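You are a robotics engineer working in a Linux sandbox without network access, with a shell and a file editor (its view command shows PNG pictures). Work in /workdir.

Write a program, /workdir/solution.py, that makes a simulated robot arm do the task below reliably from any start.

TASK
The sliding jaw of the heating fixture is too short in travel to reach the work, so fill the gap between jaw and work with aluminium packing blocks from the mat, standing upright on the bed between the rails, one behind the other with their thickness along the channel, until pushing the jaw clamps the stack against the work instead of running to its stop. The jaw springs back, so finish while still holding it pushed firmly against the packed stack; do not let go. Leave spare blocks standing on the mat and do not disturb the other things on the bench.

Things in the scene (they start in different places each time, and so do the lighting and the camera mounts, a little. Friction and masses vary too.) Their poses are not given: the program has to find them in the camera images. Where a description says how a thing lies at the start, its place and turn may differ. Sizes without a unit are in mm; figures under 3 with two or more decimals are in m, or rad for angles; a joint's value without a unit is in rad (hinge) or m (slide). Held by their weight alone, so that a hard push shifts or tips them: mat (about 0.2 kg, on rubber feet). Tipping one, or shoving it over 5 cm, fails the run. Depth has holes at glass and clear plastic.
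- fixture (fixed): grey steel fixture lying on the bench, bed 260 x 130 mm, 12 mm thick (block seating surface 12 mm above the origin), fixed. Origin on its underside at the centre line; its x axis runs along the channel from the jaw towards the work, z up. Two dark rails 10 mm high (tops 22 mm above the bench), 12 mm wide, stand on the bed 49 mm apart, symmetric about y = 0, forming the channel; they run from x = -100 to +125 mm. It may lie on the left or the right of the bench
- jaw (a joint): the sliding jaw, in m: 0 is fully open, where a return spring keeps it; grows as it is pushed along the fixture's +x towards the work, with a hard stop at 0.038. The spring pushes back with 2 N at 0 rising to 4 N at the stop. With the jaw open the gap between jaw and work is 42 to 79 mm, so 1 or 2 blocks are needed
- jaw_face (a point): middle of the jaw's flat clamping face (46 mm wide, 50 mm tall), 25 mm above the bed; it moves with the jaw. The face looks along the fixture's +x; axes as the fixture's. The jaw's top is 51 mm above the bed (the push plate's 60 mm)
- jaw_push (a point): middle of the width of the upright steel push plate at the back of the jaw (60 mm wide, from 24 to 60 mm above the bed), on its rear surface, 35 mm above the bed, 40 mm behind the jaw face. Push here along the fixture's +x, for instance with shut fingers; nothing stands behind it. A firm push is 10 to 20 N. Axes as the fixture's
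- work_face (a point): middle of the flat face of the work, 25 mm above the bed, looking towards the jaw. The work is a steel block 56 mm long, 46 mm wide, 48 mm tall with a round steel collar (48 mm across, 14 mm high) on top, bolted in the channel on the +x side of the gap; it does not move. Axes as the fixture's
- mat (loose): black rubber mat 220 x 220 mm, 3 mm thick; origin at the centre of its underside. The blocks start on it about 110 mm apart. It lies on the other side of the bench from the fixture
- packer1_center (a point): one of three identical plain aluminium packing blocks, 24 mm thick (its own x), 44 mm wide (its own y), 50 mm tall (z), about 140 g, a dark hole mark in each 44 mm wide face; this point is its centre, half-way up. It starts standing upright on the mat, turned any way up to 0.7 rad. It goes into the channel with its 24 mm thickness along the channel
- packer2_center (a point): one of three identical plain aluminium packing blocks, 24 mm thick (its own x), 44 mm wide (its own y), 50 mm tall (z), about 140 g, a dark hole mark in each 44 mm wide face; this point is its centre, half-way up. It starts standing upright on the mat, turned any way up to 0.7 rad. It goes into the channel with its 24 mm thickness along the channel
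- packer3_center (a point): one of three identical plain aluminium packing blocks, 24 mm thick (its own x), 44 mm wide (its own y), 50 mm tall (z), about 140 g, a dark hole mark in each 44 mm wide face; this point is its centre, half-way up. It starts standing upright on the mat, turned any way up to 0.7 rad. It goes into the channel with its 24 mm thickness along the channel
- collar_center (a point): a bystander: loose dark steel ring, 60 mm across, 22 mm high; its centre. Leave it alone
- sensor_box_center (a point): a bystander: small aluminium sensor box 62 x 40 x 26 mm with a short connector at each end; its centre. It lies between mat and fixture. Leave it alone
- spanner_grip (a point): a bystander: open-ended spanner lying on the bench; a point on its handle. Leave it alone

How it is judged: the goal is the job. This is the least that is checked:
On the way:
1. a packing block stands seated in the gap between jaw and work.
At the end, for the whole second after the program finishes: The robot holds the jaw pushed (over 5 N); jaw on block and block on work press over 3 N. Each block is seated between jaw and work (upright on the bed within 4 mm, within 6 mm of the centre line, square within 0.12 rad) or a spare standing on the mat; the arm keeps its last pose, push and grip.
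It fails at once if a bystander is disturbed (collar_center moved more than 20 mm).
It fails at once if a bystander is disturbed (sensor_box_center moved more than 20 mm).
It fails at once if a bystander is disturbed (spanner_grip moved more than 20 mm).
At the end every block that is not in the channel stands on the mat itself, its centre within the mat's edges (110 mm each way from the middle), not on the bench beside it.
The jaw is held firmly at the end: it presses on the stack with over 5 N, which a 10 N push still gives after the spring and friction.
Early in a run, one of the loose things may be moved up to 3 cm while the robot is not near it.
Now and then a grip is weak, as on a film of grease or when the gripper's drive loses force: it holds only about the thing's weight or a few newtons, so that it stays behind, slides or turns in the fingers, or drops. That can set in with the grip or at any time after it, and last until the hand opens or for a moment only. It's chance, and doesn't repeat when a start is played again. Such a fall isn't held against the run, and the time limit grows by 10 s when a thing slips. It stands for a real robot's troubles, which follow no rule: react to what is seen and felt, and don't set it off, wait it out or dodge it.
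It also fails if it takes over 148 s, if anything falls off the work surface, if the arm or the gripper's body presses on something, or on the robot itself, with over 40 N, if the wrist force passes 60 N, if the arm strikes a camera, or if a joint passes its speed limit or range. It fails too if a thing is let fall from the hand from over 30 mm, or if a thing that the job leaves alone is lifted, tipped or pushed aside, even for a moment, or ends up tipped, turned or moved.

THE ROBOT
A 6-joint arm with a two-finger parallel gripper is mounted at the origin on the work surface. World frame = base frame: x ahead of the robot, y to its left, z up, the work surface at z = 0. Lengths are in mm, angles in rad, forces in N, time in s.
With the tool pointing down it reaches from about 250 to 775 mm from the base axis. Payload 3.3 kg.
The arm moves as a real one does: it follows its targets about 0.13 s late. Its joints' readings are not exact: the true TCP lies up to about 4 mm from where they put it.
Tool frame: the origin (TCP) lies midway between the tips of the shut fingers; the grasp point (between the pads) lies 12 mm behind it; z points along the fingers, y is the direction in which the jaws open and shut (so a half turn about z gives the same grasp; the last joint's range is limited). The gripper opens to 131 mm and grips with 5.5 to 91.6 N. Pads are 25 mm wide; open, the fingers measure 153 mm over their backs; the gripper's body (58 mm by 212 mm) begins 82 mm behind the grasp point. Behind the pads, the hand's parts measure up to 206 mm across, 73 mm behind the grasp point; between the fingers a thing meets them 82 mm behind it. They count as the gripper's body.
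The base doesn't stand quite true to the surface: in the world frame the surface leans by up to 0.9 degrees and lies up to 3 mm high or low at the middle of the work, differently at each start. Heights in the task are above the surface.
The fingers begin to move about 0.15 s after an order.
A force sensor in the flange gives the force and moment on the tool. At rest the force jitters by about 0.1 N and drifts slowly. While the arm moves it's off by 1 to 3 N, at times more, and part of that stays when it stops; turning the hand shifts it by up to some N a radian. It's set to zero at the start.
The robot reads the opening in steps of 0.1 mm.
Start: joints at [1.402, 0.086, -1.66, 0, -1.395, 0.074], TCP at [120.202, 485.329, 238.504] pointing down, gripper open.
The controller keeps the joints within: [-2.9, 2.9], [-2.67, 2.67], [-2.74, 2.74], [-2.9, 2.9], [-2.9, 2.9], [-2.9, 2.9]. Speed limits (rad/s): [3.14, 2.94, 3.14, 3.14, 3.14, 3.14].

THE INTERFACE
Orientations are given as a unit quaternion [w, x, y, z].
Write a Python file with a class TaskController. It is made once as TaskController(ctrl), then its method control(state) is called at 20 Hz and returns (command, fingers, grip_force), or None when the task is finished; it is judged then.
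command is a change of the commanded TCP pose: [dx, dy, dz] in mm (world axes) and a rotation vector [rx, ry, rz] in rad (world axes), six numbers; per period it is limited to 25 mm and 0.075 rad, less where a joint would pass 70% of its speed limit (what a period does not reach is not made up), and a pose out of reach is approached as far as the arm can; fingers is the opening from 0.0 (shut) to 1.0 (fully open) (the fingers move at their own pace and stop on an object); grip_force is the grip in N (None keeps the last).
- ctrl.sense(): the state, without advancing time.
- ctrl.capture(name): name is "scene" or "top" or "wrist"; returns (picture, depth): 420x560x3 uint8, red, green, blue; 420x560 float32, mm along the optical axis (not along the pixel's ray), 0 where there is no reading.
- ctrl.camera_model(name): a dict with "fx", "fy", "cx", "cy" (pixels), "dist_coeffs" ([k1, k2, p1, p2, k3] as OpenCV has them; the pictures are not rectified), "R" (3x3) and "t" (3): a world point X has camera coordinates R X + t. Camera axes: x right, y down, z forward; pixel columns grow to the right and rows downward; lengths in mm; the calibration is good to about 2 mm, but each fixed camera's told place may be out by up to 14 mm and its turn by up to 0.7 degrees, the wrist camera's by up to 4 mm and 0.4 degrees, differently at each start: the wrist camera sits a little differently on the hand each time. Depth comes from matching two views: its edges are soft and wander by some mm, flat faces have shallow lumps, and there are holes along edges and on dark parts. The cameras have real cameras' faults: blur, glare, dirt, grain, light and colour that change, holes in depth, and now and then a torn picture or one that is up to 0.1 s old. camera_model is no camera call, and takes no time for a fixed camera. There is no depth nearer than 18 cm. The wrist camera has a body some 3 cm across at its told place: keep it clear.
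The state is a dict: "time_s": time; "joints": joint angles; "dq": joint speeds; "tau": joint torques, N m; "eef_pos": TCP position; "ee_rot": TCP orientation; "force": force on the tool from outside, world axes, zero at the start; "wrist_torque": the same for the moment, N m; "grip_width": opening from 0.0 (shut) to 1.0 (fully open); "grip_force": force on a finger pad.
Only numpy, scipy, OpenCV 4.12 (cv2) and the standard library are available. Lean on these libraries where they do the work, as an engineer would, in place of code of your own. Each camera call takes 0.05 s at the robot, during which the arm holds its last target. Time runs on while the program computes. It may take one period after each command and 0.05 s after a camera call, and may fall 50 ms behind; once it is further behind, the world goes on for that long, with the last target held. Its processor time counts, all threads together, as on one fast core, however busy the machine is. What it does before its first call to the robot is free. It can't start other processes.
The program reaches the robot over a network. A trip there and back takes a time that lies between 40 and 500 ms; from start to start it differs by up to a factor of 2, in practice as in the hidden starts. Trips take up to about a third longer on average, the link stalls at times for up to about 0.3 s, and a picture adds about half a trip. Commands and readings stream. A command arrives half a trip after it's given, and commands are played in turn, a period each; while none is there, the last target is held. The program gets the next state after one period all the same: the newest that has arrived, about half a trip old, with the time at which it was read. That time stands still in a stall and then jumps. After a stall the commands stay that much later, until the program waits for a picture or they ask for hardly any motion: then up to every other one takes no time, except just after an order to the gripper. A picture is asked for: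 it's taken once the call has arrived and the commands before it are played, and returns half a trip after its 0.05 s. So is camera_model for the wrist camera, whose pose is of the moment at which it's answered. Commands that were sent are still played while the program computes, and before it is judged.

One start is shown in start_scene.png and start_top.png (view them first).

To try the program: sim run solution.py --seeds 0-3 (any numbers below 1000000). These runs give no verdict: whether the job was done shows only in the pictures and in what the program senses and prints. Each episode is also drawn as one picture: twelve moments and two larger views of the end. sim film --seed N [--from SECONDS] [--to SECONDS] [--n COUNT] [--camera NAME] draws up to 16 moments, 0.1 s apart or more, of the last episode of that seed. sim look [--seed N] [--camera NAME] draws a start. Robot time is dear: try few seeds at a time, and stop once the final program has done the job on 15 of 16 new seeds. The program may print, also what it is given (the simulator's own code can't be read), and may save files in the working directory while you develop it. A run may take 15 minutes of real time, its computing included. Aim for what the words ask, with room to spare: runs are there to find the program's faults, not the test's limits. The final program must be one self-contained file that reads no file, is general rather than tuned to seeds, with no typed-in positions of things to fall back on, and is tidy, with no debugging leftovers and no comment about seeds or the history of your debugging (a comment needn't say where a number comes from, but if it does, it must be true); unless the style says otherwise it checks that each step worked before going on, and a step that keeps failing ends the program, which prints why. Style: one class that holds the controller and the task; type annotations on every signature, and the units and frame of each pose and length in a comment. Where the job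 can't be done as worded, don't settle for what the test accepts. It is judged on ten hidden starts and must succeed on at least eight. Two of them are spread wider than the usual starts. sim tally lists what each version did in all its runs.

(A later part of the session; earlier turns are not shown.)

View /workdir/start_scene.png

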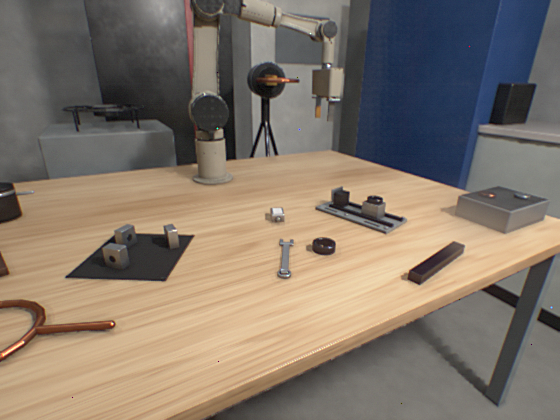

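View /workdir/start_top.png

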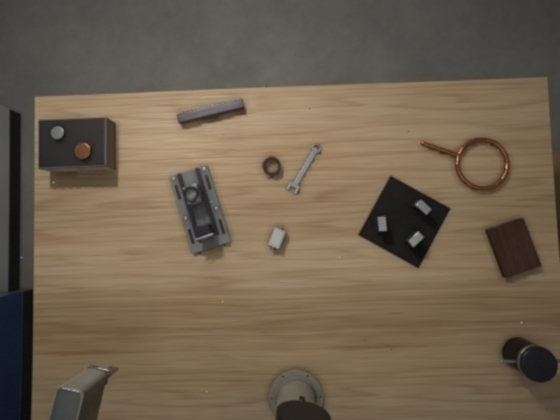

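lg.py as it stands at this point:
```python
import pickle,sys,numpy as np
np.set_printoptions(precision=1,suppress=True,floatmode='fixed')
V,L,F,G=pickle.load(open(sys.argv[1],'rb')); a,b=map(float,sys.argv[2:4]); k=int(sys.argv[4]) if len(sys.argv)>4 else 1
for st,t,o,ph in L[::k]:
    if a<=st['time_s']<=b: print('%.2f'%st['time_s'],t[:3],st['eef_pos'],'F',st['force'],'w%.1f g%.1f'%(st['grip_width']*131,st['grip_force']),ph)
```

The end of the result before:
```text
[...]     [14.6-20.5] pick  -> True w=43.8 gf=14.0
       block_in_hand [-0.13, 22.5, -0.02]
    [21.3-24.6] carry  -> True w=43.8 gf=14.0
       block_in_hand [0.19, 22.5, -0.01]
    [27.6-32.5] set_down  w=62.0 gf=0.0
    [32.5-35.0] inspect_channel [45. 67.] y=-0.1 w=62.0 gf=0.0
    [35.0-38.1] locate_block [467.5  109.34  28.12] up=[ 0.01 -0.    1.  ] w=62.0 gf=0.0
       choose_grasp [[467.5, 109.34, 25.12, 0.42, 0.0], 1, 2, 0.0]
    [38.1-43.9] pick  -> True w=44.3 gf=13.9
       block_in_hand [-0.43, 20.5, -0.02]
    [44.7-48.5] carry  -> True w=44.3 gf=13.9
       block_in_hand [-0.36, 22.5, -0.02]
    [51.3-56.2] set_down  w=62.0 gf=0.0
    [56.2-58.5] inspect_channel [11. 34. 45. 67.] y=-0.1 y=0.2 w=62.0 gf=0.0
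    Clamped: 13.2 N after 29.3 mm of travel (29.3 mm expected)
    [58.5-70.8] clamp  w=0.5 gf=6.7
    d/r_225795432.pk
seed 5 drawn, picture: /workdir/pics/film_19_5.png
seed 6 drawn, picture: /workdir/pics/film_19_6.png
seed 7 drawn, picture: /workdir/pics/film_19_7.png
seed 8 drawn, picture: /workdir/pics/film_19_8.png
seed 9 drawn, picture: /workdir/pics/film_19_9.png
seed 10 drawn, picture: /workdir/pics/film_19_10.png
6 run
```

```bash
cd /workdir; python3 lg.py d/r_225723748.pk 51 61.3 3; python3 lg.py d/r_225723176.pk 19.5 24 3 | cut -c1-110
```

```bash
cd /workdir; cat > inj.py <<'E'

# fault injection: the first delivery leaves the block toppled somewhere
_deliver=Base.deliver
def deliver(self,slot,home,footing):
    if getattr(self,'done',0): return (yield from _deliver(self,slot,home,footing))
    self.done=1
    yield from INJ(self,slot,home)
    return False
Base.deliver=deliver
def topple_bench(self,slot,home):
    xy=home*(1-130/np.linalg.norm(home)) if np.linalg.norm(home)>520 else home+[-60,np.sign(home[1])*130]
    yaw=self.heading(xy)+YAW
    yield from self.carry(xy,yaw); yield from self.tilt(PITCH); yield from self.settle(1.5)
    yield from self.set_down(33)
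def drop_carry(self,slot,home):
    xy=self.from_channel(slot,0); t0=self.state['time_s']; g=self.carry(xy,self.easy_yaw(self.fixture[2],xy))
    for _ in g:
        if self.state['time_s']-t0>DT and self.state['time_s']-t0<DT+.2: self.opening=52
        elif self.held_width: self.opening=0
        yield
E
cat solution.py dbg_tail.py inj.py > dev.py; echo "INJ=topple_bench;YAW=0.2;PITCH=0.75" >> dev.py; sim run dev.py --seeds 3; cat solution.py dbg_tail.py inj.py > dev.py; echo "INJ=topple_bench;YAW=1.3;PITCH=0.75" >> dev.py; sim run dev.py --seeds 6
```

```text
52.00 [461.1 169.5 101.9] [460.6 169.7 103.2] F [ 3.8 -2.3 -1.7] w43.8 g14.0 
52.15 [461.1 169.5  96.3] [460.6 169.7 103.2] F [ 3.8 -2.4 -1.6] w43.8 g14.0 
52.42 [461.1 169.5  89.7] [460.6 169.7 103.2] F [ 4.1 -2.2 -1.5] w43.8 g14.0 
52.54 [461.1 169.5  83.2] [460.6 169.7 103.3] F [ 4.2 -2.0 -1.8] w43.8 g14.0 
52.66 [461.1 169.5  76.6] [460.7 169.8 103.2] F [ 3.8 -2.2 -1.7] w43.8 g14.0 
52.81 [461.1 169.5  70.1] [460.4 169.6 101.8] F [ 3.5 -2.0 -1.2] w43.8 g14.0 
52.98 [461.1 169.5  63.6] [462.9 170.8  98.6] F [ 4.2 -1.7 -1.9] w43.8 g14.0 
53.13 [461.1 169.5  57.0] [462.0 170.4  91.1] F [ 3.6 -2.0 -1.8] w43.8 g14.0 
53.28 [461.1 169.5  50.7] [461.3 170.0  83.8] F [ 4.1 -2.4 -1.4] w43.8 g14.0 
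53.41 [461.1 169.5  48.3] [461.2 170.0  78.2] F [ 4.4 -1.9 -1.3] w43.8 g14.0 
53.61 [461.1 169.5  48.3] [461.1 170.0  69.4] F [ 3.7 -1.4 -0.7] w43.8 g14.0 
53.74 [461.1 169.5  48.3] [461.1 170.0  63.6] F [ 4.0 -2.3 -1.5] w43.8 g14.0 
53.83 [461.1 169.5  48.3] [461.1 170.0  59.6] F [ 3.5 -1.3 -1.5] w43.8 g14.0 
54.00 [461.1 169.5  48.3] [460.8 169.8  53.5] F [ 3.9 -2.3 -1.6] w43.8 g14.0 
54.00 [461.1 169.5  48.3] [460.8 169.8  53.5] F [ 3.9 -2.3 -1.6] w43.8 g14.0 
54.31 [461.1 169.5  48.3] [461.0 169.9  48.8] F [ 4.0 -1.7 -1.2] w43.8 g14.0 set_down/settle
54.45 [461.1 169.5  48.3] [461.1 170.0  48.8] F [ 4.0 -1.7 -1.2] w43.8 g14.0 set_down/settle
54.60 [461.1 169.5  48.3] [461.2 169.9  48.8] F [ 3.8 -2.0 -1.2] w43.8 g14.0 set_down/settle
54.79 [461.1 169.5  48.3] [461.2 169.7  48.8] F [ 4.0 -1.8 -1.0] w43.8 g14.0 set_down/settle
54.84 [461.1 169.5  48.3] [461.2 169.7  48.8] F [ 3.8 -1.9 -1.1] w43.8 g14.0 set_down/settle
55.09 [461.1 169.5  48.3] [461.2 169.7  48.8] F [ 4.0 -1.9 -1.2] w43.8 g14.0 set_down/settle
55.24 [461.1 169.5  48.3] [461.2 169.7  48.8] F [ 4.0 -1.6 -1.0] w43.8 g14.0 set_down/settle
55.40 [461.1 169.5  48.3] [461.2 169.7  48.8] F [ 3.8 -1.6 -1.3] w43.8 g14.0 set_down/settle
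55.56 [461.1 169.5  48.3] [461.2 169.7  48.8] F [ 4.1 -2.1 -0.8] w43.8 g14.0 set_down/settle
55.71 [461.1 169.5  48.3] [461.2 169.7  48.8] F [ 3.8 -1.9 -1.3] w43.8 g14.0 set_down/settle
55.81 [461.1 169.5  48.3] [461.2 169.7  48.8] F [ 4.0 -1.8 -1.1] w43.8 g14.0 set_down/settle
55.94 [461.1 169.5  48.3] [461.2 169.7  48.8] F [ 4.0 -1.9 -1.2] w43.8 g14.0 set_down/settle
56.08 [461.1 169.5  48.3] [461.2 169.7  48.8] F [ 3.7 -1.5 -1.0] w43.8 g14.0 set_down/settle
56.26 [461.1 169.5  48.3] [461.2 169.7  48.8] F [ 4.0 -2.1 -1.1] w43.8 g14.0 set_down/settle
56.45 [461.1 169.5  47.3] [461.2 169.7  48.8] F [ 3.8 -1.9 -1.1] w43.8 g14.0 set_down
56.60 [461.1 169.5  45.2] [461.2 169.7  48.8] F [ 3.8 -1.6 -1.1] w43.8 g14.0 set_down
56.72 [461.1 169.5  43.1] [461.2 169.7  48.8] F [ 3.9 -1.9 -1.2] w43.8 g14.0 set_down
56.87 [461.1 169.5  41.1] [461.2 169.7  48.8] F [ 4.0 -1.9 -1.4] w43.8 g14.0 set_down
57.02 [461.1 169.5  39.0] [461.2 169.7  48.8] F [ 3.6 -1.5 -1.4] w43.8 g14.0 set_down
57.21 [461.1 169.5  37.0] [461.3 169.7  46.8] F [ 4.1 -1.8 -1.4] w43.8 g14.0 set_down
57.33 [461.1 169.5  34.9] [461.1 169.7  44.9] F [ 4.1 -2.2 -1.5] w43.8 g14.0 set_down
57.50 [461.1 169.5  32.8] [461.1 169.7  42.7] F [ 4.3 -1.9 -1.1] w43.8 g14.0 set_down
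57.65 [461.1 169.5  31.8] [461.2 169.7  40.7] F [ 4.1 -2.0 -1.2] w43.8 g14.0 set_down
57.70 [461.1 169.5  31.8] [461.2 169.7  40.0] F [ 4.0 -2.1 -1.2] w43.8 g14.0 set_down
57.85 [461.1 169.5  31.8] [461.2 169.7  37.9] F [ 4.4 -1.9 -1.3] w43.8 g14.0 set_down
58.08 [461.1 169.5  31.9] [461.2 169.7  35.1] F [ 1.4 -4.4 17.7] w43.8 g14.0 set_down
58.27 [461.1 169.5  32.9] [461.8 170.0  34.6] F [-0.8 -5.6 26.6] w44.0 g14.0 set_down
58.39 [461.1 169.5  34.5] [461.8 169.9  34.6] F [-1.2 -6.0 28.6] w44.0 g14.0 set_down
58.54 [461.1 169.5  35.1] [461.8 169.9  34.6] F [-1.0 -6.1 28.5] w44.0 g14.0 set_down
58.71 [461.1 169.5  35.1] [461.9 170.0  34.6] F [-1.4 -6.0 28.7] w44.0 g14.0 set_down
58.85 [461.1 169.5  35.1] [461.8 170.0  34.5] F [-1.3 -5.9 28.9] w44.0 g14.0 set_down
59.00 [461.1 169.5  35.1] [461.8 169.9  34.6] F [-1.3 -5.9 28.9] w44.0 g14.0 set_down
59.13 [461.1 169.5  35.1] [461.8 169.9  34.6] F [-1.5 -5.9 28.9] w44.0 g14.0 set_down/release
59.24 [461.1 169.5  35.1] [461.8 169.9  34.6] F [-1.3 -6.0 29.0] w44.0 g14.0 set_down/release
59.29 [461.1 169.5  35.1] [461.8 169.9  34.6] F [-0.9 -5.9 29.0] w44.0 g14.0 set_down/release
59.44 [461.1 169.5  35.1] [461.8 170.0  34.6] F [-1.1 -6.0 28.7] w44.0 g14.0 set_down/release
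59.74 [461.1 169.5  35.1] [461.8 169.9  34.6] F [-1.3 -5.9 28.9] w44.0 g14.0 set_down/release
59.89 [461.1 169.5  35.1] [461.6 169.9  34.3] F [ 4.4 -1.4  0.8] w56.9 g0.0 set_down/release
60.05 [461.1 169.5  35.1] [461.6 169.9  34.3] F [ 4.0 -1.9  0.1] w61.9 g0.0 set_down/release
60.17 [461.1 169.5  37.8] [461.4 169.8  34.3] F [ 4.4 -1.9 -0.0] w62.0 g0.0 set_down/release
60.33 [461.1 169.5  49.3] [460.9 169.6  34.3] F [ 3.9 -1.8  0.7] w62.0 g0.0 set_down/release
60.43 [461.1 169.5  63.5] [460.8 169.5  34.3] F [ 3.6 -2.1  0.1] w62.0 g0.0 set_down/release
60.62 [461.1 169.5  77.7] [460.9 169.6  34.9] F [ 3.8 -2.0 -0.1] w62.0 g0.0 set_down/release
60.71 [461.1 169.5  91.9] [460.9 169.6  35.2] F [ 3.9 -1.8 -0.1] w62.0 g0.0 set_down/release
60.93 [461.1 169.5 105.1] [460.0 169.2  36.6] F [ 3.9 -2.1 -0.3] w62.0 g0.0 set_down/release
61.09 [461.1 169.5 110.6] [458.8 168.6  45.6] F [ 3.1 -1.9 -0.2] w62.0 g0.0 set_down/release
61.24 [460.7 169.6 111.0] [460.8 169.6  60.9] F [ 4.2 -2.4  0.5] w62.0 g0.0 inspect_channel/wrist_view
19.58 [538.4 311.5  34.0] [540.4 313.0  80.7] F [ 3.1 -4.1  1.7] w62.0 g0.0 pick
19.71 [538.4 311.5  33.8] [539.0 312.1  70.8] F [ 3.0 -3.6  1.0] w62.0 g0.0 pick
19.79 [538.4 311.5  33.8] [538.7 311.9  64.8] F [ 3.4 -4.2 -0.1] w62.0 g0.0 pick
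20.05 [538.4 311.5  33.8] [538.5 311.8  47.3] F [ 3.4 -2.7  0.4] w62.0 g0.0 pick
20.15 [538.4 311.5  33.8] [538.1 311.5  42.8] F [ 2.9 -3.2  0.9] w62.0 g0.0 pick
20.38 [538.4 311.5  33.8] [538.3 311.7  35.0] F [ 2.9 -3.6 -0.3] w62.0 g0.0 pick
20.53 [538.4 311.5  33.8] [538.4 311.7  34.2] F [ 2.4 -3.6  0.6] w62.0 g0.0 pick
20.64 [538.4 311.5  33.8] [538.5 311.7  34.3] F [ 2.6 -3.8  0.5] w62.0 g0.0 pick
20.79 [538.4 311.5  33.8] [538.5 311.7  34.2] F [ 2.7 -3.8  0.4] w62.0 g0.0 pick
20.98 [538.4 311.5  33.8] [538.5 311.7  34.3] F [ 2.7 -3.9  0.4] w62.0 g0.0 pick
21.07 [538.4 311.5  33.8] [538.5 311.8  34.3] F [ 3.0 -3.9  0.5] w62.0 g0.0 pick
21.22 [538.4 311.5  33.8] [538.5 311.8  34.3] F [ 2.8 -3.8  0.3] w58.2 g0.0 pick
21.42 [538.4 311.5  33.8] [538.5 311.8  34.3] F [ 2.7 -3.9  0.9] w44.1 g13.9 pick
21.57 [538.4 311.5  36.6] [538.5 311.8  34.3] F [ 2.9 -3.8  0.6] w44.0 g6.5 pick
21.74 [538.4 311.5  48.3] [538.5 311.8  34.2] F [ 2.8 -3.7  0.7] w44.0 g6.3 pick
21.89 [538.4 311.5  62.7] [538.5 311.8  34.3] F [ 3.0 -3.9  0.6] w44.0 g6.3 pick
21.98 [538.4 311.5  77.1] [538.4 311.8  34.2] F [ 2.8 -3.7  0.7] w44.0 g6.3 pick
22.12 [538.4 311.5  91.6] [538.5 311.8  34.2] F [ 2.8 -4.1  0.6] w44.0 g6.3 pick
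22.29 [538.4 311.5 105.1] [537.8 311.4  34.8] F [ 2.9 -2.9 -1.3] w44.0 g6.3 pick
22.46 [538.4 311.5 110.7] [536.2 310.3  48.0] F [ 2.4 -3.1 -1.8] w43.8 g6.3 pick
22.58 [538.4 311.5 110.8] [538.2 311.5  62.4] F [ 2.5 -4.1  0.2] w23.1 g0.9 pick/settle
22.72 [538.4 311.5 110.8] [538.6 311.7  75.3] F [ 2.4 -2.6 -0.6] w1.4 g0.0 pick/settle
22.93 [538.4 311.5 110.8] [538.5 311.7  95.2] F [ 2.4 -3.1 -0.3] w0.5 g0.0 pick/settle
23.08 [538.4 311.5 110.8] [538.9 311.9 106.9] F [ 2.8 -4.0  0.4] w0.5 g0.0 pick/settle
23.23 [538.4 311.5 110.8] [538.7 311.8 110.8] F [ 3.2 -4.0  0.3] w0.5 g0.0 pick/release
23.35 [538.4 311.5 110.8] [538.4 311.6 110.9] F [ 2.6 -4.0 -0.0] w0.5 g0.0 pick/release
23.54 [538.4 311.5 110.8] [538.3 311.5 110.9] F [ 2.9 -4.2 -0.0] w0.5 g0.0 pick/release
23.69 [538.4 311.5 110.8] [538.3 311.5 110.9] F [ 2.5 -4.2 -0.1] w0.5 g0.0 pick/release
23.82 [538.4 311.5 110.8] [538.5 311.7 111.1] F [ 2.6 -3.8  0.2] w2.1 g0.0 pick/release
23.92 [538.4 311.5 110.8] [538.5 311.7 111.2] F [ 2.7 -3.7 -0.3] w20.3 g0.0 pick/release
```

```text
seed 3: ran (91.54 s, 0.36 s of it while the program computed)
  peaks (forces smoothed over 0.04 s; joint_speed as a share of its limit): {'wrist_N': 14.22, 'joint_speed': 0.54}
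  printed:
    [0.7-9.7] measure_fixture [527.6  130.56   0.05] mount [  72.06   -1.6  -183.51] w=131.0 gf=0.0
    Gap 45.7 mm: 1 block(s) needed
    [9.7-13.9] locate_block [ 520.85 -202.91   27.99] up=[ 0. -0.  1.] w=131.0 gf=0.0
       choose_grasp [[520.85, -202.91, 24.99, 1.11, 0.0], 1, 2, 0.0]
    [13.9-19.4] pick  -> True w=44.1 gf=13.9
    [19.4-21.8] carry  -> True w=44.1 gf=13.9
    [23.9-30.9] set_down  w=62.0 gf=0.0
    [30.9-32.9] locate_block [ 412.01 -163.64   11.7 ] up=[-0.99  0.15 -0.  ] w=62.0 gf=0.0
       choose_grasp [[407.82, -163.0, 17.45, -0.15, 0.78], 1, 2, 1.57]
    [32.9-42.3] pick  -> True w=43.7 gf=14.0
    Taking the block to the mat to turn it
    [42.3-44.4] carry  -> True w=43.7 gf=14.0
    [46.7-54.1] set_down  w=62.0 gf=0.0
    [42.3-54.1] turn_on_mat  w=62.0 gf=0.0
    [54.1-56.0] locate_block [ 523.46 -199.38   27.92] up=[-0.   -0.01  1.  ] w=62.0 gf=0.0
       choose_grasp [[523.46, -199.38, 24.92, 0.81, 0.0], 1, 2, 0.0]
    [56.0-61.6] pick  -> True w=44.2 gf=13.9
       block_in_hand [0.27, 22.5, 0.0]
    [62.1-65.4] carry  -> True w=44.2 gf=13.9
       block_in_hand [0.36, 22.5, 0.01]
    [68.1-74.7] set_down  w=62.0 gf=0.0
    [74.7-76.8] inspect_channel [12. 33.] y=-0.0 w=62.0 gf=0.0
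    Clamped: 13.2 N after 21.7 mm of travel (21.7 mm expected)
    [76.8-89.9] clamp  w=0.5 gf=6.5
    d/r_225900540.pk
seed 3 drawn, picture: /workdir/pics/film_20_3.png
1 run
seed 6: ran (104.18 s, 0.39 s of it while the program computed)
  peaks (forces smoothed over 0.04 s; joint_speed as a share of its limit): {'wrist_N': 15.54, 'joint_speed': 0.43}
  printed:
    [0.9-12.2] measure_fixture [ 549.58 -339.22   -0.09] mount [  72.42   -2.54 -183.5 ] w=131.0 gf=0.0
    Gap 46.3 mm: 1 block(s) needed
    [12.2-16.6] locate_block [538.27 311.65  27.96] up=[-0. -0.  1.] w=131.0 gf=0.0
       choose_grasp [[538.27, 311.65, 24.96, 0.28, 0.0], 1, 2, 0.0]
    [16.6-22.9] pick  -> True w=44.0 gf=14.0
    [22.9-25.7] carry  -> True w=44.0 gf=14.0
    [28.0-37.6] set_down  w=62.0 gf=0.0
    [37.6-40.1] locate_block [423.58 257.56  11.78] up=[ 0.25 -0.97  0.  ] w=62.0 gf=0.0
       choose_grasp [[422.5, 261.66, 17.53, 1.83, -0.78], 1, 2, -1.57]
    [40.1-50.6] pick  -> True w=43.7 gf=14.0
    Taking the block to the mat to turn it
    [50.6-52.7] carry  -> True w=43.7 gf=14.0
    [55.0-62.8] set_down  w=62.0 gf=0.0
    [50.6-62.8] turn_on_mat  w=62.0 gf=0.0
    [62.8-65.4] locate_block [540.07 308.3   27.99] up=[0.01 0.01 1.  ] w=62.0 gf=0.0
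       choose_grasp [[540.07, 308.3, 24.99, 1.7, 0.0], 1, 2, 0.0]
    [65.4-71.7] pick  -> True w=44.0 gf=14.0
       block_in_hand [-0.07, 22.5, 0.0]
    [72.6-77.8] carry  -> True w=44.0 gf=14.0
       block_in_hand [0.11, 20.5, 0.01]
    [80.8-85.7] set_down  w=62.0 gf=0.0
    [85.7-88.2] inspect_channel [13. 35.] y=-0.9 w=62.0 gf=0.0
    Clamped: 13.1 N after 22.7 mm of travel (22.3 mm expected)
    [88.2-102.3] clamp  w=0.5 gf=6.6
    d/r_226025439.pk
seed 6 drawn, picture: /workdir/pics/film_21_6.png
1 run
```

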